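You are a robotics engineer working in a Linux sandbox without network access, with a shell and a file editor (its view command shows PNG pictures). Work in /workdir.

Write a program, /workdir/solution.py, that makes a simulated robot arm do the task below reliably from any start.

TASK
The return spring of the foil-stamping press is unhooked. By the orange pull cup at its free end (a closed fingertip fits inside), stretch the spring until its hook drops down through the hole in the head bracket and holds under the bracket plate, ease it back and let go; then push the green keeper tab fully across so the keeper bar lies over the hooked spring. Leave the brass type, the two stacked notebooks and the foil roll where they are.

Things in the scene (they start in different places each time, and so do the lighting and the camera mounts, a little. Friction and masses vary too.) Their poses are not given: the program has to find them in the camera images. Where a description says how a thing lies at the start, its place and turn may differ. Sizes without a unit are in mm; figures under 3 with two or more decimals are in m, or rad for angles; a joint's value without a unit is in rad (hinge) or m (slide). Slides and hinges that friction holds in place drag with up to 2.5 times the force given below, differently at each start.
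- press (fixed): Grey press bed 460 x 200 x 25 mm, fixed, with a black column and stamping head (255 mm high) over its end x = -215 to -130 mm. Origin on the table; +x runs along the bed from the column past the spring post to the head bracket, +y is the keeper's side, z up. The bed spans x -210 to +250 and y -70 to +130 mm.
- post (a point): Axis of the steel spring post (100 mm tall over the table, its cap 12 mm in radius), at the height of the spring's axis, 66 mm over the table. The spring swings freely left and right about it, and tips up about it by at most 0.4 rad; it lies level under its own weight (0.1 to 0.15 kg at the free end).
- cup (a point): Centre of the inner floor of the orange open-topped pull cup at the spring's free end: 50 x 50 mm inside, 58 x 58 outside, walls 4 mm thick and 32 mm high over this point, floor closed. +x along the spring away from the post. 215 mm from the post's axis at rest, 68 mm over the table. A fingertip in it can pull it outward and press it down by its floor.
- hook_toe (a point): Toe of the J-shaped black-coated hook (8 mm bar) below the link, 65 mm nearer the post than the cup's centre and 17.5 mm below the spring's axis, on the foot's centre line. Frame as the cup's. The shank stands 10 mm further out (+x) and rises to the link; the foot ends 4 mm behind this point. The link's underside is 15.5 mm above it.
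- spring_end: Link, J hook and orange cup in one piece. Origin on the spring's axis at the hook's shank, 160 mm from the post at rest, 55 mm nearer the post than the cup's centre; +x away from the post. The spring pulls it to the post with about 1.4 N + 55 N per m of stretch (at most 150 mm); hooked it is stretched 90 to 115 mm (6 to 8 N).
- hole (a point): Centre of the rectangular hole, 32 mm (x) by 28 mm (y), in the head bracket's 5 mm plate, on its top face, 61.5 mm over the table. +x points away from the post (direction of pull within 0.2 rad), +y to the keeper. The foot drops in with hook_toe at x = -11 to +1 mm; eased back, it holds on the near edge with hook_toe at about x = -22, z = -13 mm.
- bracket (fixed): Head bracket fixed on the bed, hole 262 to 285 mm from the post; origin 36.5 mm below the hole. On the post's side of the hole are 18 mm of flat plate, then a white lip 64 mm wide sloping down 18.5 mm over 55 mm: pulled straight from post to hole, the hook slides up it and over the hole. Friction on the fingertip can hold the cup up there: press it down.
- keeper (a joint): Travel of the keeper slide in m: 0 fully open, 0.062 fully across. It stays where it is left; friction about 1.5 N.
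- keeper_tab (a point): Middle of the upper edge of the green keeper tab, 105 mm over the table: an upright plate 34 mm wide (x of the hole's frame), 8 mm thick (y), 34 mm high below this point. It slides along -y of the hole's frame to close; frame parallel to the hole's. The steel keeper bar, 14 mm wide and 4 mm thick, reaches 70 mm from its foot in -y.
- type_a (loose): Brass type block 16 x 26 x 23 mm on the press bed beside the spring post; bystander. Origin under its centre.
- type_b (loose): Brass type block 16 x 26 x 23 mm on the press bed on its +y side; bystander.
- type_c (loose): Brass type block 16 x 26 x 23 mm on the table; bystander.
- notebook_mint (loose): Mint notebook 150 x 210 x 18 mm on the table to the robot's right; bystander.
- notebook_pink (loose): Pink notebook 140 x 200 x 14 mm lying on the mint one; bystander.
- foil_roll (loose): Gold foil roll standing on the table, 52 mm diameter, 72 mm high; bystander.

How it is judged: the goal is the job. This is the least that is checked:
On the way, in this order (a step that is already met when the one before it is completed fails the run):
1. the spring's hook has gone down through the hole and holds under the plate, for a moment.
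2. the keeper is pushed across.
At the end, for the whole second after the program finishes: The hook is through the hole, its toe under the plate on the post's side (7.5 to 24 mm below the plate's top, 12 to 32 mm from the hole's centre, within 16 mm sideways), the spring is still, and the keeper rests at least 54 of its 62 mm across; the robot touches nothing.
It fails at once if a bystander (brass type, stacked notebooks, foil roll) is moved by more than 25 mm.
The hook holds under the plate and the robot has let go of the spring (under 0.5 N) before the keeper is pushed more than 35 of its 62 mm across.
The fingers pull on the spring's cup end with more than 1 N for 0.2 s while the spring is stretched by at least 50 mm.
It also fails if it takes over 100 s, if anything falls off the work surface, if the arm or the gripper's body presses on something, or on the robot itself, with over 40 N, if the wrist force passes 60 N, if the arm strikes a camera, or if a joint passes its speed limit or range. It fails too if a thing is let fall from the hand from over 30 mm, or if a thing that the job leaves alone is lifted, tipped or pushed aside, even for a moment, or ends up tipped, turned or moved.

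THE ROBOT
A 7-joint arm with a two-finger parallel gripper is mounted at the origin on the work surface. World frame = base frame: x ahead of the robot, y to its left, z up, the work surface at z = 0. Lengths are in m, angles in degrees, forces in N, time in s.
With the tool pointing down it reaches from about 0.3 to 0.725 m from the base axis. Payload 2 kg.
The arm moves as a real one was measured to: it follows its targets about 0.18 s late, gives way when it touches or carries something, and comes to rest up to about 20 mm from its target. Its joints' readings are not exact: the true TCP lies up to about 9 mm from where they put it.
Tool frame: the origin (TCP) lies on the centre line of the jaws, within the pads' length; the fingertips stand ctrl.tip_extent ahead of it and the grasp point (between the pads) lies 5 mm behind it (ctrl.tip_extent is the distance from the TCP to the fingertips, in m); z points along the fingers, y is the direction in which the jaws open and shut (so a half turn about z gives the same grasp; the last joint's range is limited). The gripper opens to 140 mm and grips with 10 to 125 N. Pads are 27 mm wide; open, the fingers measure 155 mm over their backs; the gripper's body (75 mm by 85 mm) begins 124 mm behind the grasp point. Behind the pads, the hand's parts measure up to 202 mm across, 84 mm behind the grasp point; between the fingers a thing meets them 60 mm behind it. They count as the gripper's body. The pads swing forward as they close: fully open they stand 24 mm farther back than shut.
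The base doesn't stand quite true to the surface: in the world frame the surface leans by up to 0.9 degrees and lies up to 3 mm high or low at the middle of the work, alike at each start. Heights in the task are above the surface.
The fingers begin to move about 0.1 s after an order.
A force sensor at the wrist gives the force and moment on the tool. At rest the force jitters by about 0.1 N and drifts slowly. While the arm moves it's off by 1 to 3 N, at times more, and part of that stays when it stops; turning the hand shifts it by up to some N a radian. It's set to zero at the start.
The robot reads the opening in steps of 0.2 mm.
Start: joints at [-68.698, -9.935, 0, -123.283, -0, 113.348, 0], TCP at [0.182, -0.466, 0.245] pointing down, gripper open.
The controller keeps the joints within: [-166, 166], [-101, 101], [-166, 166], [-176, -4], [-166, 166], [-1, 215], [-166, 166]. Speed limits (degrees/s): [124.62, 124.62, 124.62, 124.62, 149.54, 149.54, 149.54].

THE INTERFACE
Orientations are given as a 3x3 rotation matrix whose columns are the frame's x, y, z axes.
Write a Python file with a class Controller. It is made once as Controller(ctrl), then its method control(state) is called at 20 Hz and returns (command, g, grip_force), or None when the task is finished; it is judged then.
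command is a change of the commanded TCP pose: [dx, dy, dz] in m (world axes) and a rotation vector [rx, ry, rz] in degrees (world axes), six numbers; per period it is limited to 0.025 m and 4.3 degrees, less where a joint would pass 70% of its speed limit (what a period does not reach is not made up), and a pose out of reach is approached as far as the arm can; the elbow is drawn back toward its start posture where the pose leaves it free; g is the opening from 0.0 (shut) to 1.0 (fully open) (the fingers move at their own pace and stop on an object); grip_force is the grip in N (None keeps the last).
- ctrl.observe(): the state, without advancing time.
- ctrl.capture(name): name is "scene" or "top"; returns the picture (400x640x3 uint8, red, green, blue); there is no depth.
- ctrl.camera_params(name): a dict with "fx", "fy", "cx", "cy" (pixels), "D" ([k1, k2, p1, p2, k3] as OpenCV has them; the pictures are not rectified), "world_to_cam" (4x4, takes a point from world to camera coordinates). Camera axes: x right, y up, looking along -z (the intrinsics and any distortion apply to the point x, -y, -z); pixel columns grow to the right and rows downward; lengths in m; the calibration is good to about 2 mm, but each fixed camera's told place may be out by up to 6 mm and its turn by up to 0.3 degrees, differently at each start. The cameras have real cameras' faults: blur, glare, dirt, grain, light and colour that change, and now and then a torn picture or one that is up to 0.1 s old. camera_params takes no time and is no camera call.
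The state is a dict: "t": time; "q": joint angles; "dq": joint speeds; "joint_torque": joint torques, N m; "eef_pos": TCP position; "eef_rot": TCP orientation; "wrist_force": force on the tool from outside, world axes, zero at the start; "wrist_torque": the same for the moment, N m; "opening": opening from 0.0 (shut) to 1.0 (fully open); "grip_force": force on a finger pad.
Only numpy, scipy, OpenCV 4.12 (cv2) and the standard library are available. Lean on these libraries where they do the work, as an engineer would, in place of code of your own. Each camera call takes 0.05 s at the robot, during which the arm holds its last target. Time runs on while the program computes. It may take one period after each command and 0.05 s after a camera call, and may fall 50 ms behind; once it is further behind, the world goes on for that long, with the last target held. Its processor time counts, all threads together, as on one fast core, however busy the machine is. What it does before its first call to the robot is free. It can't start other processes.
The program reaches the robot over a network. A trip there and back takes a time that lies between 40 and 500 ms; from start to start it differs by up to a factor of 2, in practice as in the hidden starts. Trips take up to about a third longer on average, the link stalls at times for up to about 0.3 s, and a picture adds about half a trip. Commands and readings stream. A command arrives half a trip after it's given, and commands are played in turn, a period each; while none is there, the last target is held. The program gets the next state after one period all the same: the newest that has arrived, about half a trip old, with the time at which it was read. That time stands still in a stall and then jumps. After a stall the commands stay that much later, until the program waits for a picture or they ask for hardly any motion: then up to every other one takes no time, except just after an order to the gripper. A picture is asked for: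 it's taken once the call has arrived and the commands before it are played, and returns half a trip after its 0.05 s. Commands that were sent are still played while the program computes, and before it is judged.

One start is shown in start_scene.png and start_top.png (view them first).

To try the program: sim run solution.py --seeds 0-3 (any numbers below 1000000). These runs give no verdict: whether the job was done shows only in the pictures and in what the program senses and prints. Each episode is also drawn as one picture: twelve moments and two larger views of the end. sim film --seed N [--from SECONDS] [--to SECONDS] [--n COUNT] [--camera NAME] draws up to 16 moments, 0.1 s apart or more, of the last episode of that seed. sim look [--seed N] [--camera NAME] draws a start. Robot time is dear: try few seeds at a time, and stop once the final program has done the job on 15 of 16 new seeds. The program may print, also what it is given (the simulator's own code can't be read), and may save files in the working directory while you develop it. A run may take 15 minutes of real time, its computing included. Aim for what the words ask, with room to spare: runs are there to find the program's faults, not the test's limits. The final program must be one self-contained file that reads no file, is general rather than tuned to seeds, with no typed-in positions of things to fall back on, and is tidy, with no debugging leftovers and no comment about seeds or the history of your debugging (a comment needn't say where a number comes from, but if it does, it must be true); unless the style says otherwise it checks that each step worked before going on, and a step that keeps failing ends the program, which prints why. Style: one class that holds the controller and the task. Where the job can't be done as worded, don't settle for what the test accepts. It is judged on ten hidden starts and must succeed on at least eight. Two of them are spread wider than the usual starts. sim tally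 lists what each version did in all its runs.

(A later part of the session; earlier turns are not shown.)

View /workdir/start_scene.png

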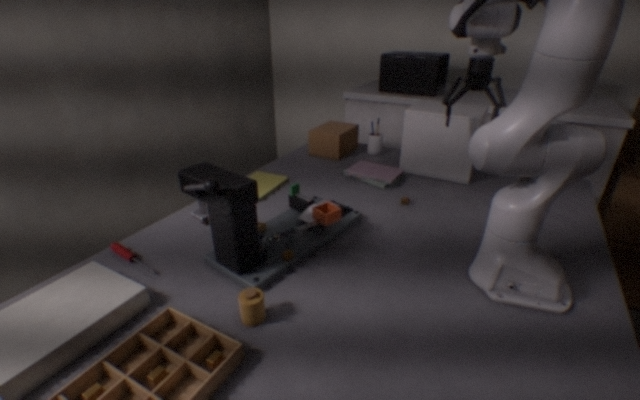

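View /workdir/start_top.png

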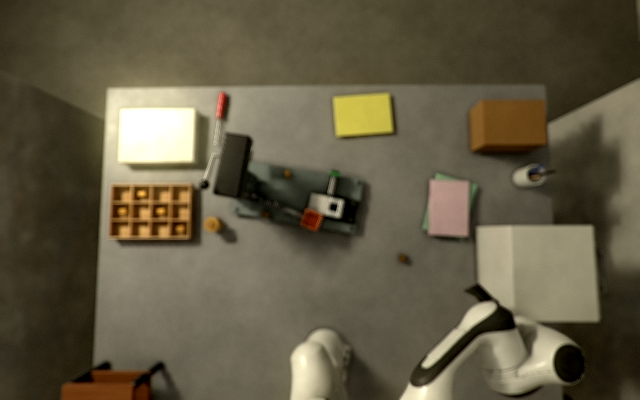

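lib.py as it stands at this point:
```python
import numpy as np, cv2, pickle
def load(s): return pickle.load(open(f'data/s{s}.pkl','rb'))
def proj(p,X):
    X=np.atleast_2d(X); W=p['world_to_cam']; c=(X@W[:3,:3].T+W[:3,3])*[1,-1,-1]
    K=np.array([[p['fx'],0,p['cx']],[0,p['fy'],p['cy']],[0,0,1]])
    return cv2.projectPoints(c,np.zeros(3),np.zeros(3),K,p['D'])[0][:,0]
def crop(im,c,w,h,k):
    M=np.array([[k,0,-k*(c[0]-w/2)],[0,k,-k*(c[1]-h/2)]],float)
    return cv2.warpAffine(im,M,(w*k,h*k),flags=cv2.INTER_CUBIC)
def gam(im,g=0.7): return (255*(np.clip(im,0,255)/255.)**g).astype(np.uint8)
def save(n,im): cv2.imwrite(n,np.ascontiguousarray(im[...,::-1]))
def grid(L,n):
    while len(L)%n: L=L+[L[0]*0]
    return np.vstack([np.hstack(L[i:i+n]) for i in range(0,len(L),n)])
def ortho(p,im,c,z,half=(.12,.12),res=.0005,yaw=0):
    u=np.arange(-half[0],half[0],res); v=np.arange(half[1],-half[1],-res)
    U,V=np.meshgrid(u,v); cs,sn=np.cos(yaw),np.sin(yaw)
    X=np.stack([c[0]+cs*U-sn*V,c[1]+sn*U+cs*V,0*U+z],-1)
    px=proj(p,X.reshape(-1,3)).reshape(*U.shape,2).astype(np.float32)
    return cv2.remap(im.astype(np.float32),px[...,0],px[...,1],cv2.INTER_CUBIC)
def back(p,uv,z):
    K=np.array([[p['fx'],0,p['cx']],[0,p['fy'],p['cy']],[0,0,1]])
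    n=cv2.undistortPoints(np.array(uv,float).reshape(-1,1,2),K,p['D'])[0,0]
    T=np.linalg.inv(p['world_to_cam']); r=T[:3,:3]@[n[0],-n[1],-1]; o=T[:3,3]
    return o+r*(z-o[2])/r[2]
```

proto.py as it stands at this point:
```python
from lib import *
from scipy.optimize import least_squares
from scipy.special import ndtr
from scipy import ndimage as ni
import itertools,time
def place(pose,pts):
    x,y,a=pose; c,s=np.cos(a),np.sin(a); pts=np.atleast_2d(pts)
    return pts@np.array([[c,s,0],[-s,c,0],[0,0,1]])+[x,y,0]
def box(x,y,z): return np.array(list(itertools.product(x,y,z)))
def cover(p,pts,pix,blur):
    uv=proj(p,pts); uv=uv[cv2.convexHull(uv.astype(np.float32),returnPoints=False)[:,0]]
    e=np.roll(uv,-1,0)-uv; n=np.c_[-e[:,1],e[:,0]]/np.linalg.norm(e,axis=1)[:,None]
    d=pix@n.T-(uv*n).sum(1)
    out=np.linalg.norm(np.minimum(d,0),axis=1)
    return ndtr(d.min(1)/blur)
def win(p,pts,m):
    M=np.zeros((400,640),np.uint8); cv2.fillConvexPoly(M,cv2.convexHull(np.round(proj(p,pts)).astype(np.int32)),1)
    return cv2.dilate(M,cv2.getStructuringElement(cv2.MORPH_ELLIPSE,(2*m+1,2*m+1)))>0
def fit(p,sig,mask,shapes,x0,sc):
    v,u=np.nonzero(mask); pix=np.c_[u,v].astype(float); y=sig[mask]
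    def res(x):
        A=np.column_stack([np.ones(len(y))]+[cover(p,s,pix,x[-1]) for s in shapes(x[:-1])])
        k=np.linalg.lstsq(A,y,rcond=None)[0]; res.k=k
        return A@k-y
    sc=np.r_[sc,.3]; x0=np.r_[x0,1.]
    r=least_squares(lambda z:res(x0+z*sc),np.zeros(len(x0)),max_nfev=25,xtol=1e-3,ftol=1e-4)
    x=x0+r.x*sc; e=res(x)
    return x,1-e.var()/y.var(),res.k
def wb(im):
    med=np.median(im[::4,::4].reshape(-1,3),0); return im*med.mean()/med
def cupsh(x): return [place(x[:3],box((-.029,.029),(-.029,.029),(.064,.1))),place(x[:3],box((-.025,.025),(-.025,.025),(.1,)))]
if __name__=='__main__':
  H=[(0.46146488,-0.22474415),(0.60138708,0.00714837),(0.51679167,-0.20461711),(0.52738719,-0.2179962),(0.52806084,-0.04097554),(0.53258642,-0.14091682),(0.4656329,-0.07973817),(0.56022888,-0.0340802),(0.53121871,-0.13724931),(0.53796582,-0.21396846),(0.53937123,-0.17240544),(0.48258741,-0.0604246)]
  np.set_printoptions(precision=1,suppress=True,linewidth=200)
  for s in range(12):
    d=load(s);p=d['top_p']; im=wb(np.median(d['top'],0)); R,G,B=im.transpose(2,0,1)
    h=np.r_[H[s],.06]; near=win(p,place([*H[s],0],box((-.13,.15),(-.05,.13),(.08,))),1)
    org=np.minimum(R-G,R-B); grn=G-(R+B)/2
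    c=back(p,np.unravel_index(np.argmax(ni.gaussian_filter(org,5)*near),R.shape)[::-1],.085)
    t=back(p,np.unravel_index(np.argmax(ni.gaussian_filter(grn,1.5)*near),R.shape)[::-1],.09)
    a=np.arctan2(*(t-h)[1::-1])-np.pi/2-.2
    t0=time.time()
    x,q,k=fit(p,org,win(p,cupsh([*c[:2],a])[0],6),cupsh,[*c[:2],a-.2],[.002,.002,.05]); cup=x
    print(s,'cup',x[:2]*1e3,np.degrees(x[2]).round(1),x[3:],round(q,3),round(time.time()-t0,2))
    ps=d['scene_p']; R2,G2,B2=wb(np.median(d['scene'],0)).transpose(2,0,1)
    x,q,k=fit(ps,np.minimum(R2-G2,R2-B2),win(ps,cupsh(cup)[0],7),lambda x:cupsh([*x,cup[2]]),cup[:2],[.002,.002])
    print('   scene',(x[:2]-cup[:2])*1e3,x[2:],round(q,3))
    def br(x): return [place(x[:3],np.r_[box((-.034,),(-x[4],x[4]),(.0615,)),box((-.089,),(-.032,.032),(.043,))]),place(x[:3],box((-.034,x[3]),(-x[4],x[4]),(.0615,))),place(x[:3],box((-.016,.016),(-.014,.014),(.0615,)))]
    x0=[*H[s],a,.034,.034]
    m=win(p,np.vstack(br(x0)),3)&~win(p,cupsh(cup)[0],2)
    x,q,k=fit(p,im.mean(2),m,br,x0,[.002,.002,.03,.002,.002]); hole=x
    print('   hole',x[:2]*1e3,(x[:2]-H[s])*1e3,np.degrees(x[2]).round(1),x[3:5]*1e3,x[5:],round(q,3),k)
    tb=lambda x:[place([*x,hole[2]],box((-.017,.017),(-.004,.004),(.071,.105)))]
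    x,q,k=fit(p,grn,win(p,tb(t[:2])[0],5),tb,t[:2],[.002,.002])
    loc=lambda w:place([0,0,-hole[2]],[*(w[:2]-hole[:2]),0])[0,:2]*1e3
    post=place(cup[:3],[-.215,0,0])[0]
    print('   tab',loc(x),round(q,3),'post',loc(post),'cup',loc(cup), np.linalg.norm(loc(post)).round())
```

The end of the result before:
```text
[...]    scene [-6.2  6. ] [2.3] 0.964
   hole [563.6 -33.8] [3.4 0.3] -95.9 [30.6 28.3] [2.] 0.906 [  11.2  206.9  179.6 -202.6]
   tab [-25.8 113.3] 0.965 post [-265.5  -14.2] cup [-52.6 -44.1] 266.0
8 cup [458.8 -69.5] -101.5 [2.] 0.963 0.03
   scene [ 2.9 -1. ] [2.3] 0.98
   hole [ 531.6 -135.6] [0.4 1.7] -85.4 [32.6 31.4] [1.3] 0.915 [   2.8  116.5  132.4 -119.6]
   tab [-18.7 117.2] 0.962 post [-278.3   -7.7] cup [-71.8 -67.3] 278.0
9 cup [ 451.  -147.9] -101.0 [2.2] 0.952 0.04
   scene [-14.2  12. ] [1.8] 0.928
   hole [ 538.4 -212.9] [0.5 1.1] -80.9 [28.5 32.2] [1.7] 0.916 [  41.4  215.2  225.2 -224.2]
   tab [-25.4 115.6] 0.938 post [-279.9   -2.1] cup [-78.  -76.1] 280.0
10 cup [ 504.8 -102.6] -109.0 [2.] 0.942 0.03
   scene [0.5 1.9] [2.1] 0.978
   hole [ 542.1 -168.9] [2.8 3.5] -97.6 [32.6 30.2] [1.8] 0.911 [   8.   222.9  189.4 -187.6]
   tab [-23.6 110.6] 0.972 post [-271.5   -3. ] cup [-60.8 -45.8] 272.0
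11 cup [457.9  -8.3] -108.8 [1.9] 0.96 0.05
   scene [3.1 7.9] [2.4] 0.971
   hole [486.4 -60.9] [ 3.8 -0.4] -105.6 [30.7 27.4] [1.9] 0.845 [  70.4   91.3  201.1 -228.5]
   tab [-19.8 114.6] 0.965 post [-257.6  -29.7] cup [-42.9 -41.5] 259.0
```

```bash
cd /workdir; sim look --seed 3; sim look --seed 3 --camera foo; ls pics; python3 -c "
from lib import *
L=[]
for s in (3,6,7,11,8,1):
  d=load(s);p=d['top_p']
  from proto import *
  H={3:(.527,-.218),6:(.466,-.08),7:(.56,-.034),11:(.483,-.06),8:(.531,-.137),1:(.601,.007)}[s]
  c=proj(p,[*H,.06])[0].round().astype(int)
  for f in d['top']+[np.median(d['top'],0)]: L.append(cv2.resize(gam(f[c[1]-16:c[1]+20,c[0]-32:c[0]+16],.8),None,fx=7,fy=7,interpolation=0))
save('pics/z.png',grid(L,5))
"
```

View /workdir/pics/z.png

```text
picture: /workdir/pics/look_1.png
c.png
f.png
look_1.png
o.png
scene.png
top.png
refused: cameras: scene, top
```

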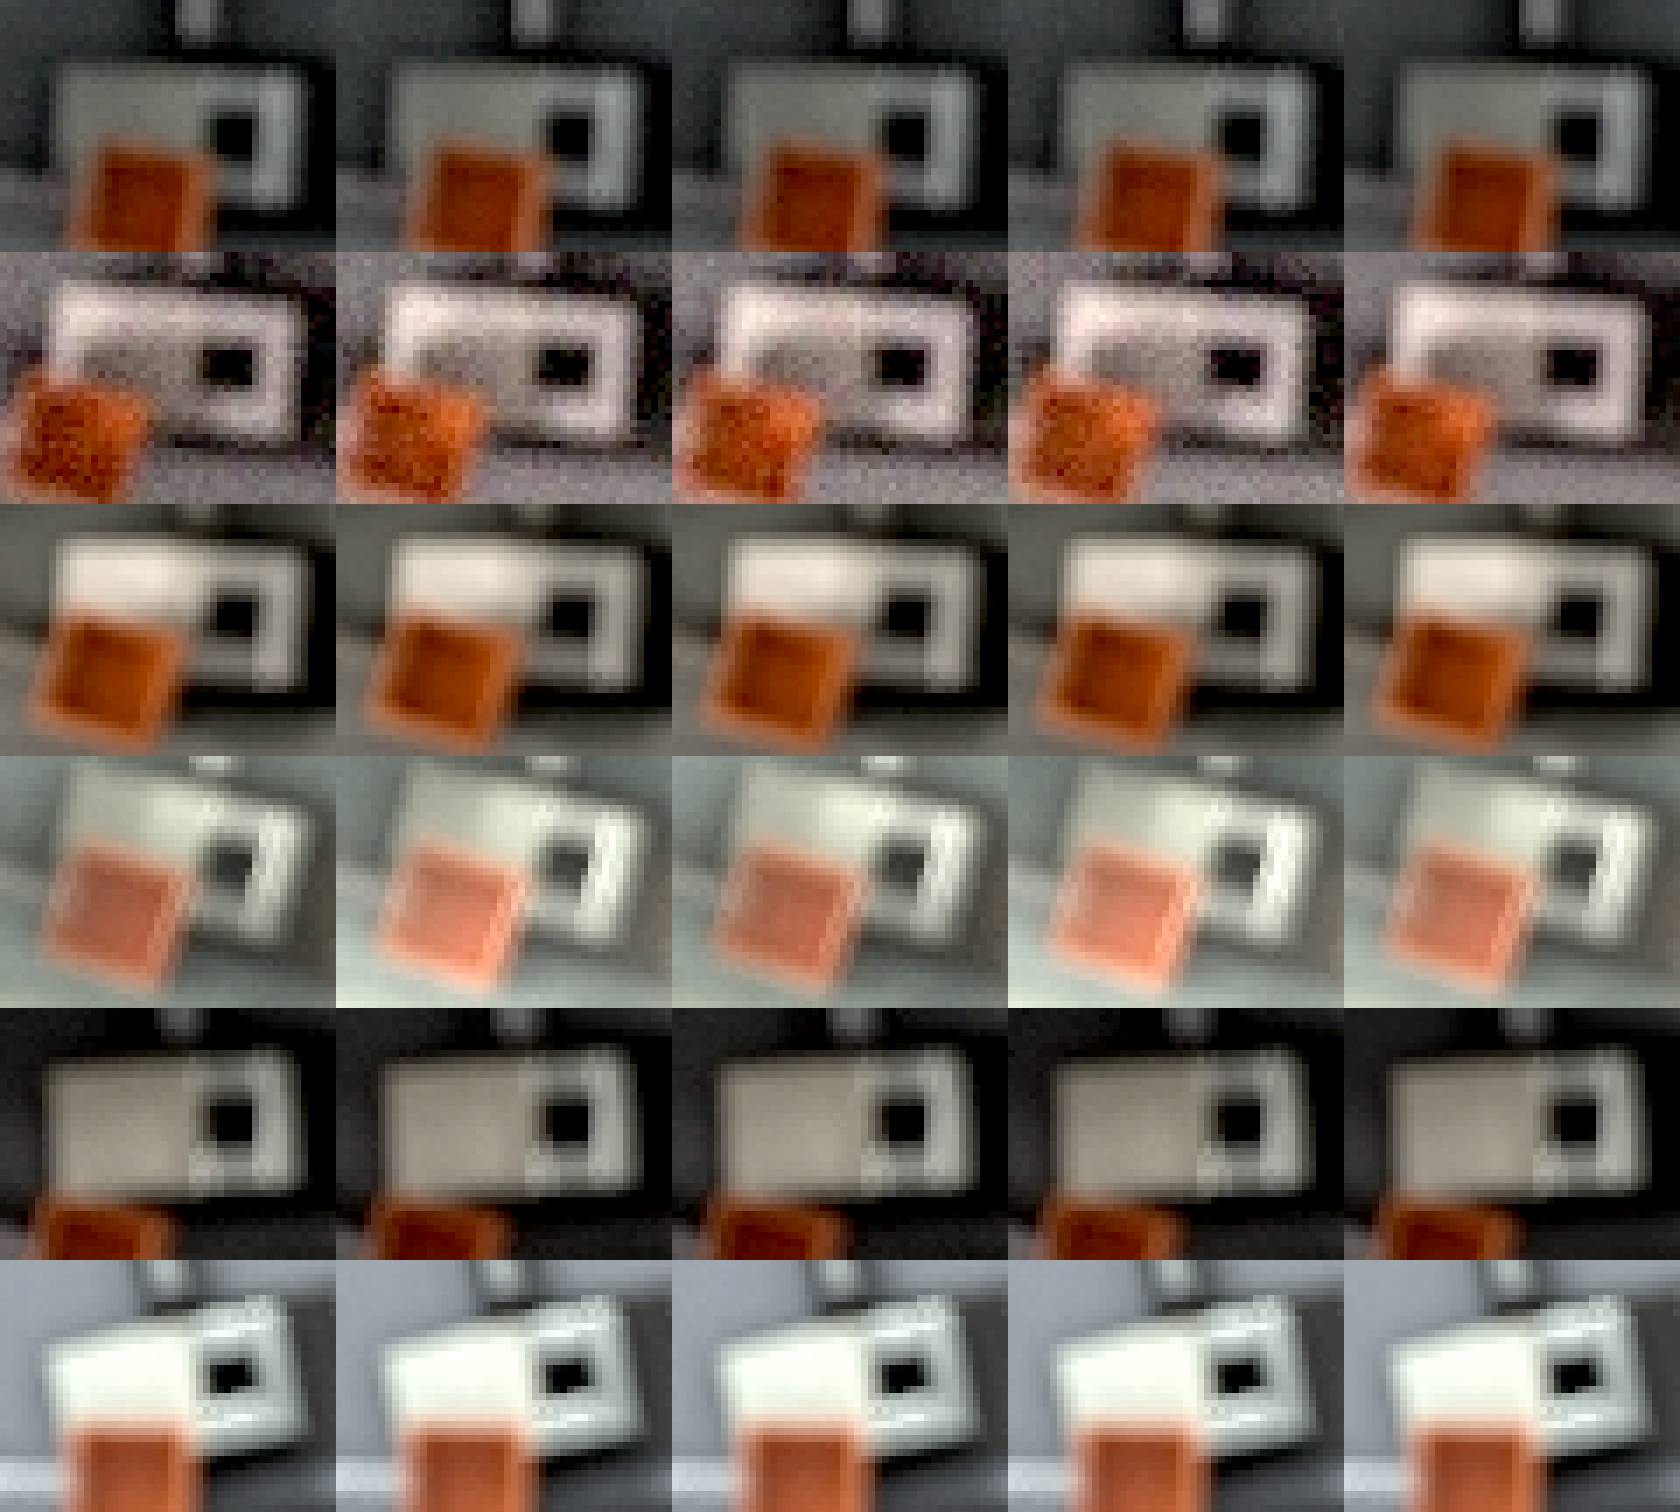

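```bash
cd /workdir; python3 - <<'E'
s=open('proto.py').read()
s=s.replace("def fit(p,sig,mask,shapes,x0,sc):","def fit(p,sig,mask,shapes,x0,sc,shade=False):")
s=s.replace("        k=np.linalg.lstsq","        if shade: q=pix-pix.mean(0); A=np.hstack([A,A*q[:,:1],A*q[:,1:]])\n        k=np.linalg.lstsq")
s=s.replace("(-x[4],x[4])","(-.032,.032)").replace("(-.034,x[3])","(-.034,.033)")
s=s.replace("x0=[*H[s],a,.034,.034]","x0=[*H[s],a]").replace("x,q,k=fit(p,im.mean(2),m,br,x0,[.002,.002,.03,.002,.002])","x,q,k=fit(p,im.mean(2)**GAM,m,br,x0,[.002,.002,.03],True)").replace("x[3:5]*1e3,x[5:],round(q,3),k","x[3:],round(q,3)")
s=s.replace("import itertools,time","import itertools,time,sys\nGAM=float(sys.argv[1]) if len(sys.argv)>1 else 1")
open('proto.py','w').write(s)
E
python3 proto.py 1 | grep -E "hole|tab" | paste - -; python3 proto.py 2 | grep -E "hole|tab"| paste - -
```

```text
   hole [ 462.5 -222.7] [1.1 2.1] -98.8 [1.7] 0.941	   tab [-18.9 113.5] 0.965 post [-277.1    1.9] cup [-68.9 -52. ] 277.0
   hole [601.3   9.9] [-0.1  2.8] -79.7 [1.6] 0.899	   tab [-17.1 118.5] 0.948 post [-265.2   -3.9] cup [-55.  -49.1] 265.0
   hole [ 517.7 -201.9] [0.9 2.7] -104.8 [1.3] 0.952	   tab [-18.7 113.8] 0.956 post [-270.5  -36.6] cup [-58.4 -72. ] 273.0
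   hole [ 516.6 -217.3] [-10.8   0.7] -91.7 [1.3] 0.894	   tab [-15.9 119.9] 0.971 post [-256.4  -11.6] cup [-43.3 -39.9] 257.0
   hole [528.7 -37.2] [0.7 3.7] -104.2 [1.3] 0.955	   tab [-21.1 115.8] 0.967 post [-272.   -17.5] cup [-57.6 -32.7] 273.0
   hole [ 532.  -140.2] [-0.6  0.8] -102.1 [1.4] 0.938	   tab [-22.6 112.7] 0.961 post [-260.1  -33.8] cup [-48.9 -73.9] 262.0
   hole [465.4 -77.2] [-0.2  2.5] -95.4 [1.7] 0.922	   tab [-20.1 118. ] 0.962 post [-280.9  -20.2] cup [-67.4 -45.4] 282.0
   hole [562.5 -35. ] [ 2.3 -0.9] -93.8 [1.5] 0.95	   tab [-22.8 115.2] 0.966 post [-267.2   -3.4] cup [-55.5 -41.2] 267.0
   hole [ 532.4 -133.5] [1.1 3.8] -86.3 [1.5] 0.945	   tab [-18.6 116. ] 0.964 post [-276.1  -13.1] cup [-68.6 -69.3] 276.0
   hole [ 537.1 -210.1] [-0.8  3.9] -80.5 [1.5] 0.935	   tab [-21.6 116.6] 0.938 post [-276.9    0.7] cup [-75.6 -74.6] 277.0
   hole [ 541.1 -168.7] [1.8 3.7] -95.5 [1.7] 0.944	   tab [-19.5 112.3] 0.971 post [-271.3    7.6] cup [-62.3 -42.6] 271.0
   hole [484.5 -58.3] [1.9 2.1] -104.7 [1.5] 0.895	   tab [-16.1 117.3] 0.965 post [-256.   -23.3] cup [-41.6 -38.4] 257.0
   hole [ 461.  -223.6] [-0.4  1.2] -98.6 [1.4] 0.919	   tab [-19.5 114.9] 0.965 post [-278.2    4.5] cup [-70.3 -50.3] 278.0
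   hole [601.3   7.7] [-0.1  0.6] -78.9 [1.1] 0.924	   tab [-17.6 119.1] 0.949 post [-267.4    0.1] cup [-57.8 -48. ] 267.0
   hole [ 518.  -203.8] [1.2 0.8] -106.6 [1.1] 0.934	   tab [-24.  112.3] 0.96 post [-270.9  -46.1] cup [-57.8 -74.7] 275.0
   hole [ 515.8 -216.2] [-11.6   1.8] -91.1 [1.1] 0.89	   tab [-13.7 120.8] 0.97 post [-255.4   -8.4] cup [-42.5 -38.8] 256.0
   hole [527.5 -36.2] [-0.6  4.8] -104.3 [1.1] 0.937	   tab [-20.6 117.2] 0.967 post [-271.3  -16.4] cup [-56.8 -31.4] 272.0
   hole [ 531.6 -143.8] [-1.  -2.9] -101.7 [1.2] 0.946	   tab [-25.5 112.5] 0.96 post [-264.   -32.3] cup [-53.1 -73.9] 266.0
   hole [464.2 -77.8] [-1.4  2. ] -95.2 [1.3] 0.891	   tab [-20.3 119.2] 0.962 post [-281.7  -18.1] cup [-68.2 -44. ] 282.0
   hole [560.6 -37.2] [ 0.4 -3.1] -92.5 [1.5] 0.947	   tab [-22.6 117.4] 0.965 post [-269.5    4.2] cup [-58.7 -38.1] 269.0
   hole [ 533.6 -133.6] [2.4 3.6] -86.2 [1.1] 0.898	   tab [-18.6 114.8] 0.964 post [-276.4  -13.9] cup [-68.9 -70.4] 277.0
   hole [ 538.  -213.1] [0.  0.9] -80.6 [1.1] 0.947	   tab [-24.9 116.2] 0.938 post [-280.    -0.1] cup [-78.5 -75.1] 280.0
   hole [ 538.1 -172.9] [-1.2 -0.5] -94.6 [1.6] 0.927	   tab [-22.2 115.2] 0.97 post [-275.6   14.6] cup [-67.4 -38.9] 276.0
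   hole [483.8 -57.7] [1.3 2.7] -104.3 [1.3] 0.884	   tab [-14.8 118.2] 0.965 post [-255.8  -20.4] cup [-41.5 -37.3] 257.0
```

```bash
cd /workdir; cat > exp1.py <<'E'
import numpy as np, pickle
from scipy.spatial.transform import Rotation as Ro
class Controller:
    def __init__(s,c): s.c=c; s.g=s.run(); s.log=[]; s.cmd=None; s.tag=''; s.im=[]
    def control(s,st):
        s.st=st
        if s.cmd is None: s.cmd=st['eef_pos'].copy(); s.R=st['eef_rot'].copy()
        u=next(s.g,None)
        if u is None: pickle.dump((s.log,s.im),open('data/exp1.pkl','wb')); return None
        s.cmd+=u[:3]; s.log.append((s.tag,s.cmd.copy(),st)); return u,0.,20
    def mv(s,d,T,r=(0,0,0)):
        n=int(T*20); k=np.diff((1-np.cos(np.linspace(0,np.pi,n+1)))/2)
        for w in k: yield np.r_[d,r]*w
    def wait(s,T): yield from s.mv([0,0,0],T)
    def pic(s): s.im.append((s.st,s.c.capture('scene'),s.c.capture('top')))
    def run(s):
        a=np.radians(-108.3); ex=np.array([np.cos(a),np.sin(a),0]); R=np.column_stack([np.cross(ex,[0,0,-1]),ex,[0,0,-1]])
        s.tag='up'; yield from s.mv([0,0,.07],1)
        s.tag='over'; yield from s.mv(np.array([.511,.0266,.25])-s.cmd,3,Ro.from_matrix(R@s.R.T).as_rotvec(degrees=True))
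        s.tag='down'; yield from s.mv([0,0,-.11],1.5); yield from s.wait(2)
        for i in range(3):
            s.tag='fix'; yield from s.mv(np.array([.511,.0266,.135])-s.st['eef_pos'],.3,Ro.from_matrix(R@s.st['eef_rot'].T).as_rotvec(degrees=True)); yield from s.wait(1.2)
        s.pic()
        for d in ([.001,0,0],[-.001,0,0],[0,.001,0],[0,-.001,0],[0,0,.001],[0,0,-.001]):
            s.tag='ramp'
            for i in range(40): yield np.r_[d,0,0,0]*.5
            yield from s.wait(1)
        s.tag='in'
        while s.st['wrist_force'][2]<9 and s.st['eef_pos'][2]>.07: yield np.r_[0,0,-.0007,0,0,0]
        yield from s.wait(1.5); s.pic()
        s.tag='out'
        for i in range(40): yield np.r_[0,0,.0007,0,0,0]
        yield from s.wait(1)
        s.tag='pull'
        for i in range(60): yield np.r_[ex*.001,0,0,0]
        yield from s.wait(1.5); s.pic()
E
sim run exp1.py --seeds 4; python3 -c "
from lib import *
from scipy.spatial.transform import Rotation as Ro
np.set_printoptions(precision=1,suppress=True,linewidth=200)
log,im=pickle.load(open('data/exp1.pkl','rb'))
for i,(t,c,s) in enumerate(log):
  if i%5==0: print(i,t,round(s['t'],2),c*1e3,(s['eef_pos']-c)*1e3,s['wrist_force'],s['eef_rot'][:2,2]*57)
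p=load(4)['scene_p']
save('pics/e.png',grid([crop(gam(a,.6),proj(p,[.51,.02,.14])[0],110,130,5) for s,a,b in im],3))
"
```

View /workdir/pics/e.png

```text
seed 4: ran (50.18 s)
  peaks (forces smoothed over 0.04 s; joint_speed as a share of its limit): {'wrist_N': 14.78, 'joint_speed': 0.21}
seed 4 drawn, picture: /workdir/pics/film_15_4.png
1 run
0 up 0.0 [ 181.6 -465.6  242.3] [ 0.   0.  -0.4] [0. 0. 0.] [-0.1  0.3]
5 up 0.03 [ 181.6 -465.6  256.3] [ -0.    0.  -14.4] [ 0.1 -0.   0. ] [-0.1  0.3]
10 up 0.29 [ 181.6 -465.6  282.4] [ -0.   -0.  -40.5] [-0.  -0.  -0.1] [-0.1  0.3]
15 up 0.57 [ 181.6 -465.6  305.2] [  0.   -0.1 -63.2] [-0.2  0.2 -0.8] [-0.1  0.3]
20 over 0.76 [ 181.8 -465.2  311.8] [  1.2  -4.  -62.8] [ 0.   0.3 -1. ] [ 0.  -0.1]
25 over 1.07 [ 189.6 -453.5  310.4] [ -6.1 -17.1 -28.8] [0.8 0.6 0.9] [ 0.1 -0.2]
30 over 1.27 [ 208.1 -425.9  306.9] [-24.5 -44.9  -5.8] [0.3 0.3 0.6] [ 0.2 -0.4]
35 over 1.57 [ 236.1 -384.1  301.6] [-51.8 -86.4   5.5] [-0.4 -0.2  0.1] [ 0.2 -0.4]
40 over 1.82 [ 271.5 -331.2  295. ] [ -75.7 -129.9   12. ] [ 0.  -0.4  0.2] [-0.1 -0.2]
45 over 2.04 [ 312.  -270.6  287.4] [ -96.4 -164.3   16.9] [ 0.1 -0.7  0.4] [-0.5 -0. ]
50 over 2.29 [ 354.9 -206.6  279.3] [-108.6 -181.9   21. ] [ 0.4 -0.1  0.1] [-0.6  0.4]
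55 over 2.55 [ 397.2 -143.4  271.4] [-114.3 -186.2   23.3] [ 0.3 -1.3 -0.1] [-0.8  0.7]
60 over 2.8 [436.  -85.5 264.1] [-113.7 -178.    23.5] [ 0.3 -1.   0. ] [-1.2  0.9]
65 over 3.05 [468.7 -36.6 257.9] [-105.2 -160.7   21.8] [ 2.  -1.2 -1.4] [-1.2  0.5]
70 over 3.32 [493.   -0.2 253.4] [ -90.5 -130.3   18.8] [ 2.8 -1.1  1.5] [-0.7 -0.4]
75 over 3.54 [507.4  21.2 250.7] [ -76.3 -101.4   12. ] [ 2.1 -0.6 -0.1] [-0.4 -0.8]
80 down 3.78 [511.   26.6 249.7] [-49.7 -58.4   7.3] [ 2.5 -0.3  0.1] [-0.1 -0. ]
85 down 3.97 [511.   26.6 239.5] [-31.4 -31.5  14. ] [ 2.5 -1.4 -0.5] [-0.1  0.2]
90 down 4.29 [511.   26.6 217.4] [-11.1  -2.9  31.2] [ 2.7 -0.9 -0.9] [-0.4  0.4]
95 down 4.56 [511.   26.6 189.3] [-6.5  1.6 58.1] [ 2.6 -0.8 -0.2] [-0.5  0.5]
100 down 4.81 [511.   26.6 162.7] [-4.   0.6 81.4] [ 2.7 -1.6  0.8] [-0.4  0.5]
105 down 4.97 [511.   26.6 144.8] [-1.3  1.2 88.7] [ 2.4 -1.1  0.3] [-0.4  0.6]
110 down 5.29 [511.   26.6 140. ] [-0.6  1.3 57.9] [ 2.6 -1.   0.3] [-0.5  0.7]
115 down 5.57 [511.   26.6 140. ] [-1.   1.2 27.4] [ 2.8 -0.7 -0.1] [-0.5  0.7]
120 down 5.81 [511.   26.6 140. ] [-1.6  1.3  8.1] [ 2.7 -1.1  0. ] [-0.7  0.7]
125 down 6.06 [511.   26.6 140. ] [-1.8  1.3  0.8] [ 2.8 -1.  -0.5] [-0.8  0.7]
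130 down 6.3 [511.   26.6 140. ] [-1.6  1.4  0.9] [ 2.6 -1.2 -0.1] [-0.8  0.7]
135 down 6.56 [511.   26.6 140. ] [-1.6  1.4  1. ] [ 2.6 -1.2  0. ] [-0.8  0.7]
140 down 6.82 [511.   26.6 140. ] [-1.6  1.3  1. ] [ 2.7 -1.3 -0.1] [-0.7  0.7]
145 down 7.04 [511.   26.6 140. ] [-1.5  1.3  1.1] [ 2.7 -1.3  0. ] [-0.7  0.7]
150 fix 7.3 [511.1  26.5 139.6] [-1.6  1.3  1.5] [ 2.9 -1.4  0. ] [-0.7  0.6]
155 fix 7.56 [512.5  25.3 133.9] [-3.1  2.5  7.2] [ 2.8 -1.3 -0. ] [-0.7  0.6]
160 fix 7.78 [512.5  25.3 133.9] [-3.1  2.5  7.2] [ 2.7 -1.3 -0. ] [-0.7  0.6]
165 fix 7.97 [512.5  25.3 133.9] [-3.1  2.4  7.3] [ 2.9 -1.2 -0.2] [-0.7  0.6]
170 fix 8.3 [512.5  25.3 133.9] [-1.2  1.1  3.3] [ 2.4 -0.7  0.2] [-0. -0.]
175 fix 8.57 [512.5  25.3 133.9] [-1.7  1.2  1.5] [ 2.4 -1.  -0.2] [-0.  -0.1]
180 fix 8.77 [512.5  25.4 133.9] [-1.6  0.9  1.6] [ 2.5 -1.2 -0.1] [-0.  -0.1]
185 fix 9.02 [512.6  25.7 133.4] [-1.7  0.6  2. ] [ 2.5 -1.2 -0. ] [-0.  -0.1]
190 fix 9.28 [512.6  25.7 133.4] [-1.7  0.6  2.1] [ 2.5 -1.3  0.1] [-0.  -0.1]
195 fix 9.57 [512.6  25.7 133.4] [-1.7  0.6  2.1] [ 2.5 -1.4  0.1] [-0.  -0.1]
200 fix 9.82 [512.6  25.7 133.4] [-1.5  0.6  2.1] [ 2.7 -1.4  0.1] [ 0.  -0.1]
205 fix 10.04 [512.6  25.7 133.4] [-1.5  0.7  2.1] [ 2.5 -1.3 -0. ] [ 0.  -0.1]
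210 fix 10.32 [512.6  25.7 133.4] [-1.5  0.7  2.1] [ 2.6 -1.3 -0. ] [ 0.  -0.1]
215 fix 10.54 [512.5  25.9 132.9] [-1.4  0.5  2.7] [ 2.5 -1.3  0.1] [ 0.  -0.1]
220 fix 10.78 [512.5  25.9 132.9] [-1.4  0.5  2.7] [ 2.5 -1.3 -0.1] [ 0.  -0.1]
225 fix 11.05 [512.5  25.9 132.9] [-1.4  0.6  2.7] [ 2.5 -1.2  0.1] [ 0.  -0.1]
230 fix 11.32 [512.5  25.9 132.9] [-1.5  0.5  2.3] [ 2.3 -1.1  0. ] [ 0. -0.]
235 fix 11.57 [512.5  25.9 132.9] [-1.5  0.5  2.2] [ 2.3 -1.1  0.2] [ 0. -0.]
240 ramp 11.75 [513.   25.9 132.9] [-2.   0.5  2.2] [ 2.4 -1.1  0.2] [ 0. -0.]
245 ramp 13.46 [515.5  25.9 132.9] [-4.5  0.6  2.2] [ 2.4 -1.   0.2] [ 0. -0.]
250 ramp 13.69 [518.   25.9 132.9] [-7.   0.6  2.2] [ 2.5 -1.   0.2] [ 0. -0.]
255 ramp 13.88 [520.5  25.9 132.9] [-9.4  0.6  2.1] [ 2.5 -0.9  0.2] [ 0. -0.]
260 ramp 14.23 [523.   25.9 132.9] [-11.1   0.5   0.9] [ 2.5 -1.   0.2] [ 0.1 -0. ]
265 ramp 14.48 [525.5  25.9 132.9] [-13.    0.5  -0.1] [ 2.6 -1.   0.2] [ 0.1 -0. ]
270 ramp 14.71 [528.   25.9 132.9] [-14.4   0.5  -0.4] [ 2.3 -0.9  0. ] [0.2 0. ]
275 ramp 14.98 [530.5  25.9 132.9] [-13.9   0.6  -0.3] [ 2.5 -1.3  0.1] [0.2 0. ]
280 ramp 15.2 [532.5  25.9 132.9] [-13.5   0.6  -0.4] [ 2.5 -1.5  0.1] [0.3 0. ]
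285 ramp 15.45 [532.5  25.9 132.9] [-10.8   0.7  -0.5] [ 2.3 -1.   0.4] [0.3 0. ]
290 ramp 15.65 [532.5  25.9 132.9] [-8.7  0.7 -0.5] [ 2.4 -1.1  0.2] [0.4 0.1]
295 ramp 15.97 [532.5  25.9 132.9] [-6.   0.8 -0.8] [ 2.2 -1.1  0.2] [0.4 0.1]
300 ramp 16.23 [532.   25.9 132.9] [-5.4  0.8 -0.9] [ 2.1 -1.1  0.2] [0.4 0.1]
305 ramp 16.47 [529.5  25.9 132.9] [-2.9  0.8 -0.9] [ 2.1 -1.3  0.2] [0.4 0.1]
310 ramp 16.63 [527.   25.9 132.9] [-0.4  0.8 -0.9] [ 2.2 -1.2  0.1] [0.4 0.1]
315 ramp 16.95 [524.5  25.9 132.9] [ 2.1  0.8 -0.9] [ 2.1 -1.2  0.2] [0.4 0.1]
320 ramp 17.22 [522.   25.9 132.9] [ 4.7  0.9 -0.9] [ 2.1 -1.2  0.2] [0.4 0.1]
325 ramp 17.48 [519.5  25.9 132.9] [ 7.1  1.1 -0.9] [ 2.2 -1.2  0.2] [0.4 0.1]
330 ramp 17.72 [517.   25.9 132.9] [ 9.6  1.2 -0.9] [ 2.3 -1.1  0.2] [0.4 0.1]
335 ramp 17.98 [514.5  25.9 132.9] [10.9  1.2 -2. ] [ 2.5 -1.1  0.1] [0.3 0. ]
340 ramp 18.21 [512.5  25.9 132.9] [11.3  1.3 -3.3] [ 2.5 -1.6 -0. ] [0.1 0. ]
345 ramp 18.48 [512.5  25.9 132.9] [ 8.9  1.2 -4.1] [ 2.6 -1.2 -0. ] [-0.  0.]
350 ramp 18.73 [512.5  25.9 132.9] [ 6.2  1.2 -3.8] [ 2.3 -1.2  0. ] [-0.1  0. ]
355 ramp 18.9 [512.5  25.9 132.9] [ 4.5  1.2 -3.6] [ 2.2 -1.4  0.3] [-0.1  0. ]
360 ramp 19.23 [512.5  26.4 132.9] [ 3.9  0.6 -3.4] [ 2.4 -1.1  0.1] [-0.1  0. ]
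365 ramp 19.46 [512.5  28.9 132.9] [ 3.9 -1.9 -3.4] [ 2.3 -1.1  0. ] [-0.1  0. ]
370 ramp 19.73 [512.5  31.4 132.9] [ 3.9 -4.4 -3.4] [ 2.4 -1.2  0.1] [-0.1  0. ]
375 ramp 19.97 [512.5  33.9 132.9] [ 3.8 -5.8 -3.4] [ 2.3 -1.   0.2] [-0.1  0. ]
380 ramp 20.23 [512.5  36.4 132.9] [ 3.7 -5.7 -3.4] [ 2.6 -1.1  0.1] [-0.1  0. ]
385 ramp 20.44 [512.5  38.9 132.9] [ 3.6 -6.2 -3.4] [ 2.8 -0.9  0.1] [-0.1  0. ]
390 ramp 20.7 [512.5  41.4 132.9] [ 3.4 -6.4 -3.4] [ 2.4 -1.1  0. ] [-0.1  0. ]
395 ramp 20.97 [512.5  43.9 132.9] [ 3.2 -6.5 -3.4] [ 2.2 -1.2  0.2] [-0.1  0. ]
400 ramp 21.23 [512.5  45.9 132.9] [ 3.  -6.  -3.4] [ 2.1 -1.3  0.3] [-0.1  0. ]
405 ramp 21.46 [512.5  45.9 132.9] [ 2.9 -3.9 -3.4] [ 2.4 -1.   0.1] [-0.1  0. ]
410 ramp 21.73 [512.5  45.9 132.9] [ 2.7 -1.3 -3.4] [ 2.3 -1.   0.2] [-0.1  0. ]
415 ramp 21.97 [512.5  45.9 132.9] [ 2.6 -0.2 -3.4] [ 2.3 -1.1  0.5] [-0.1  0. ]
420 ramp 22.2 [512.5  45.4 132.9] [ 2.6  0.3 -3.4] [ 2.4 -1.1  0.4] [-0.1  0. ]
425 ramp 22.44 [512.5  42.9 132.9] [ 2.5  2.9 -3.4] [ 2.4 -1.   0.3] [-0.1  0. ]
430 ramp 22.68 [512.5  40.4 132.9] [ 2.5  5.6 -3.4] [ 2.4 -1.2  0.2] [-0.1  0. ]
435 ramp 22.98 [512.5  37.9 132.9] [ 2.5  8.  -3.4] [ 2.5 -1.1  0.2] [-0.1 -0. ]
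440 ramp 23.23 [512.5  35.4 132.9] [ 2.7  8.9 -3.4] [ 2.4 -1.1  0.5] [-0.1 -0. ]
445 ramp 23.47 [512.5  32.9 132.9] [ 2.9  9.3 -3.4] [ 2.2 -1.2  0.2] [-0.1 -0.1]
450 ramp 23.72 [512.5  30.4 132.9] [ 3.   9.8 -3.4] [ 2.3 -1.3  0.1] [-0.1 -0.1]
455 ramp 23.98 [512.5  27.9 132.9] [ 3.2 10.1 -3.4] [ 2.  -1.2 -0. ] [-0.1 -0.1]
460 ramp 24.23 [512.5  25.9 132.9] [ 3.3  9.9 -3.4] [ 2.2 -1.3  0.2] [-0.1 -0.2]
465 ramp 24.45 [512.5  25.9 132.9] [ 3.5  8.2 -3.4] [ 2.2 -1.  -0.1] [-0.1 -0.2]
470 ramp 24.73 [512.5  25.9 132.9] [ 3.6  5.9 -3.4] [ 2.4 -0.8  0.1] [-0.1 -0.2]
475 ramp 24.97 [512.5  25.9 132.9] [ 3.7  4.6 -3.4] [ 2.2 -1.2 -0.1] [-0.1 -0.3]
480 ramp 25.18 [512.5  25.9 133.4] [ 3.7  4.6 -3.9] [ 2.2 -1.  -0.1] [-0.1 -0.3]
485 ramp 25.48 [512.5  25.9 135.9] [ 3.7  4.6 -6.4] [ 2.2 -1.1 -0.1] [-0.1 -0.3]
490 ramp 25.69 [512.5  25.9 138.4] [ 3.7  4.5 -8.9] [ 2.3 -1.1 -0.1] [-0.1 -0.3]
495 ramp 25.98 [512.5  25.9 140.9] [  4.    4.5 -10.5] [ 2.3 -0.8  0.1] [ 0.  -0.3]
500 ramp 26.23 [512.5  25.9 143.4] [  4.9   4.5 -10.8] [ 2.4 -1.  -0. ] [ 0.3 -0.2]
505 ramp 26.48 [512.5  25.9 145.9] [  5.7   4.5 -11.1] [ 1.9 -1.  -0.2] [ 0.5 -0.2]
510 ramp 26.7 [512.5  25.9 148.4] [  6.4   4.5 -11.9] [ 2.2 -1.  -0. ] [ 0.7 -0.2]
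515 ramp 26.98 [512.5  25.9 150.9] [  7.3   4.6 -12. ] [ 2.1 -0.9 -0. ] [ 1.  -0.2]
520 ramp 27.18 [512.5  25.9 152.9] [  8.    4.6 -12.2] [ 2.3 -0.8  0.2] [ 1.2 -0.2]
525 ramp 27.48 [512.5  25.9 152.9] [ 8.7  4.6 -9.7] [ 2.3 -1.2  0.1] [ 1.4 -0.2]
530 ramp 27.73 [512.5  25.9 152.9] [ 8.1  4.6 -7.6] [ 2.4 -1.3  0. ] [ 1.4 -0.2]
535 ramp 27.96 [512.5  25.9 152.9] [ 7.8  4.5 -6.1] [ 2.1 -1.2  0.2] [ 1.5 -0.2]
540 ramp 28.23 [512.5  25.9 152.4] [ 7.8  4.5 -5.6] [ 2.2 -1.3  0. ] [ 1.5 -0.2]
545 ramp 28.47 [512.5  25.9 149.9] [ 7.8  4.4 -3.1] [ 2.1 -1.3  0.1] [ 1.5 -0.2]
550 ramp 28.73 [512.5  25.9 147.4] [ 7.8  4.4 -0.6] [ 2.1 -1.4  0.1] [ 1.5 -0.2]
555 ramp 28.98 [512.5  25.9 144.9] [7.8 4.3 1.9] [ 2.  -1.4  0. ] [ 1.5 -0.2]
560 ramp 29.23 [512.5  25.9 142.4] [7.8 4.3 4.4] [ 2.1 -1.2  0.1] [ 1.5 -0.2]
565 ramp 29.42 [512.5  25.9 139.9] [7.2 4.2 6.4] [ 2.3 -1.2  0. ] [ 1.4 -0.2]
570 ramp 29.63 [512.5  25.9 137.4] [5.6 4.1 7.5] [ 2.1 -1.1 -0.1] [ 1.2 -0.2]
575 ramp 29.97 [512.5  25.9 134.9] [3.2 3.9 7.8] [ 2.3 -1.5 -0. ] [ 0.9 -0.2]
580 ramp 30.13 [512.5  25.9 132.9] [2.1 3.8 8.7] [ 2.  -1.1  0.1] [ 0.8 -0.2]
585 ramp 30.48 [512.5  25.9 132.9] [0.3 3.7 5.7] [ 2.5 -0.8 -0.4] [ 0.5 -0.2]
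590 ramp 30.69 [512.5  25.9 132.9] [-0.8  3.6  3.7] [ 2.3 -0.7 -0.2] [ 0.2 -0.2]
595 ramp 30.98 [512.5  25.9 132.9] [-1.6  3.5  1.9] [ 2.1 -1.2 -0.2] [ 0.  -0.2]
600 in 31.15 [512.5  25.9 132.2] [-1.7  3.5  2.6] [ 2.2 -1.1 -0.1] [ 0.  -0.2]
605 in 31.45 [512.5  25.9 128.7] [-1.7  3.5  6.1] [ 2.1 -1.1 -0.2] [ 0.  -0.2]
610 in 31.66 [512.5  25.9 125.2] [-1.7  3.5  9.6] [ 2.1 -1.2 -0.1] [ 0.  -0.2]
615 in 31.93 [512.5  25.9 121.7] [-1.5  3.5 12.1] [ 2.2 -1.4  0.2] [ 0.1 -0.2]
620 in 32.23 [512.5  25.9 118.2] [-1.6  3.5 11.2] [ 2.1 -1.3 -0. ] [ 0.1 -0.2]
625 in 32.45 [512.5  25.9 114.7] [-1.6  3.4 11.4] [ 2.2 -0.9 -0.4] [ 0.1 -0.2]
630 in 32.66 [512.5  25.9 111.2] [-1.5  3.4 12. ] [ 2.3 -0.9 -0. ] [ 0.1 -0.2]
635 in 32.98 [512.5  25.9 107.7] [-1.5  3.4 11. ] [ 2.  -1.3  0.1] [ 0.1 -0.3]
640 in 33.21 [512.5  25.9 104.2] [-1.5  3.4 11.3] [ 2.2 -1.   0.1] [ 0.1 -0.3]
645 in 33.46 [512.5  25.9 100.7] [-1.5  3.4 12. ] [ 2.6 -1.  -0.1] [ 0.  -0.3]
650 in 33.73 [512.5  25.9  97.2] [-1.5  3.4 12. ] [ 2.4 -1.6  0.1] [ 0.1 -0.3]
655 in 33.84 [512.5  25.9  93.7] [-1.5  3.4 14. ] [ 2.6 -1.   0.1] [ 0.1 -0.3]
660 in 34.23 [512.5  25.9  90.2] [-1.5  3.3 11.9] [ 2.2 -1.2  0. ] [ 0.1 -0.3]
665 in 34.48 [512.5  25.9  86.7] [-1.4  3.3 13.1] [ 2.3 -1.3 -0.1] [ 0.  -0.3]
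670 in 34.72 [512.5  25.9  83.2] [-1.4  3.3 13.9] [ 2.2 -1.3  0.1] [ 0.1 -0.3]
675 in 34.98 [512.5  25.9  79.7] [-1.4  3.3 13.5] [ 2.6 -1.4 -0.2] [ 0.1 -0.3]
680 in 35.22 [512.5  25.9  76.2] [-1.4  3.3 13.6] [ 2.3 -1.2  0.1] [ 0.1 -0.3]
685 in 35.45 [512.5  25.9  72.7] [-1.4  3.2 13.9] [ 2.2 -1.2  0.1] [ 0.1 -0.3]
690 in 35.73 [512.5  25.9  69.2] [-0.3  2.9 15.8] [ 2.1 -1.2  1.8] [ 0.3 -0.3]
695 in 35.93 [512.5  25.9  65.7] [ 0.5  2.7 18.6] [ 1.9 -1.5  3.4] [ 0.4 -0.3]
700 in 36.13 [512.5  25.9  62.2] [ 1.5  2.4 21.6] [ 1.9 -1.3  4.6] [ 0.6 -0.3]
705 in 36.48 [512.5  25.9  58.7] [ 2.8  1.9 24.1] [ 1.8 -1.8  7. ] [ 0.8 -0.4]
710 in 36.67 [512.5  25.9  55.2] [ 3.5  1.7 27.1] [ 1.5 -2.1  8.4] [ 1.  -0.4]
715 in 36.97 [512.5  25.9  53.8] [ 4.2  1.4 27.7] [ 1.2 -2.3 10.2] [ 1.1 -0.4]
720 in 37.23 [512.5  25.9  53.8] [ 4.9  1.1 27. ] [ 0.7 -2.4 11.8] [ 1.3 -0.4]
725 in 37.48 [512.5  25.9  53.8] [ 5.7  0.9 26.4] [ 0.6 -2.6 13.7] [ 1.4 -0.4]
730 in 37.71 [512.5  25.9  53.8] [ 6.2  0.6 26.2] [ 0.6 -2.6 14.3] [ 1.5 -0.4]
735 in 37.98 [512.5  25.9  53.8] [ 6.2  0.6 26.2] [ 0.6 -2.7 14.3] [ 1.5 -0.4]
740 in 38.19 [512.5  25.9  53.8] [ 6.1  0.7 26.2] [ 0.5 -2.7 14.3] [ 1.5 -0.4]
745 out 39.82 [512.5  25.9  55.9] [ 6.1  0.7 24.1] [ 0.6 -2.6 14.4] [ 1.5 -0.4]
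750 out 40.13 [512.5  25.9  59.4] [ 6.1  0.6 20.6] [ 0.6 -2.6 14.3] [ 1.5 -0.4]
755 out 40.39 [512.5  25.9  62.9] [ 6.1  0.7 17.1] [ 0.6 -2.6 14.3] [ 1.5 -0.4]
760 out 40.62 [512.5  25.9  66.4] [ 6.1  0.7 13.6] [ 0.6 -2.7 14.3] [ 1.5 -0.4]
765 out 40.89 [512.5  25.9  69.9] [ 6.2  0.6 10.1] [ 0.5 -2.8 14. ] [ 1.5 -0.4]
770 out 41.15 [512.5  25.9  73.4] [6.5 0.5 7.3] [ 0.7 -2.6 12.5] [ 1.6 -0.4]
775 out 41.38 [512.5  25.9  76.9] [6.8 0.5 4.3] [ 1.2 -2.7 10.9] [ 1.6 -0.4]
780 out 41.62 [512.5  25.9  80.4] [7.  0.4 1.3] [ 1.2 -2.9  9.5] [ 1.7 -0.4]
785 out 41.88 [512.5  25.9  81.8] [7.3 0.3 0.6] [ 1.4 -3.1  8. ] [ 1.8 -0.4]
790 out 42.15 [512.5  25.9  81.8] [7.7 0.3 1.3] [ 1.2 -3.   6.5] [ 1.8 -0.4]
795 out 42.38 [512.5  25.9  81.8] [7.9 0.2 1.8] [ 1.3 -2.9  5.6] [ 1.9 -0.4]
800 out 42.65 [512.5  25.9  81.8] [7.9 0.3 1.9] [ 1.5 -2.9  5.4] [ 1.9 -0.4]
805 pull 42.88 [511.6  23.1  81.8] [8.9 3.1 1.9] [ 1.5 -2.9  5.4] [ 1.9 -0.4]
810 pull 43.15 [510.   18.3  81.8] [10.4  7.9  1.9] [ 1.5 -2.9  5.5] [ 1.9 -0.4]
815 pull 43.4 [508.5  13.6  81.8] [12.  12.5  1.9] [ 1.9 -1.6  5.3] [ 1.9 -0.4]
820 pull 43.62 [506.9   8.8  81.8] [13.7 17.   2. ] [2.6 0.1 4.9] [ 1.9 -0.4]
825 pull 43.8 [505.3   4.1  81.8] [15.3 20.9  2.1] [2.8 0.3 4.3] [ 1.9 -0.4]
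830 pull 44.14 [503.7  -0.7  81.8] [17.2 19.7  2.1] [3.  0.6 4. ] [ 1.9 -0.4]
835 pull 44.38 [502.2  -5.4  81.8] [18.2 20.4  2. ] [2.4 1.1 4. ] [ 1.9 -0.5]
840 pull 44.64 [500.6 -10.2  81.8] [18.3 20.5  2. ] [3.2 0.9 3.7] [ 1.8 -0.5]
845 pull 44.9 [499.  -14.9  81.8] [18.2 20.6  2. ] [2.9 1.4 3.4] [ 1.8 -0.5]
850 pull 45.15 [497.5 -19.7  81.8] [18.1 20.9  1.9] [3.2 1.5 2.8] [ 1.7 -0.5]
855 pull 45.39 [495.9 -24.4  81.8] [18.3 22.2  2.2] [3.4 1.3 2.8] [ 1.7 -0.5]
860 pull 45.65 [494.3 -29.2  81.8] [17.8 20.7  2. ] [3.3 1.7 3.6] [ 1.6 -0.6]
865 pull 45.9 [493.7 -31.1  81.8] [16.3 17.5  1.6] [3.1 1.4 3.3] [ 1.5 -0.6]
870 pull 46.11 [493.7 -31.1  81.8] [15.1 13.8  1.8] [3.1 2.1 3.3] [ 1.5 -0.6]
875 pull 46.4 [493.7 -31.1  81.8] [14.3 11.8  2.6] [3.8 3.5 3. ] [ 1.5 -0.6]
880 pull 46.65 [493.7 -31.1  81.8] [14.1 11.6  2.7] [4.  3.6 2.8] [ 1.5 -0.6]
885 pull 46.88 [493.7 -31.1  81.8] [14.1 11.5  2.7] [4.  3.8 2.9] [ 1.5 -0.6]
890 pull 47.13 [493.7 -31.1  81.8] [14.1 11.5  2.7] [3.8 3.9 3.1] [ 1.5 -0.6]
```

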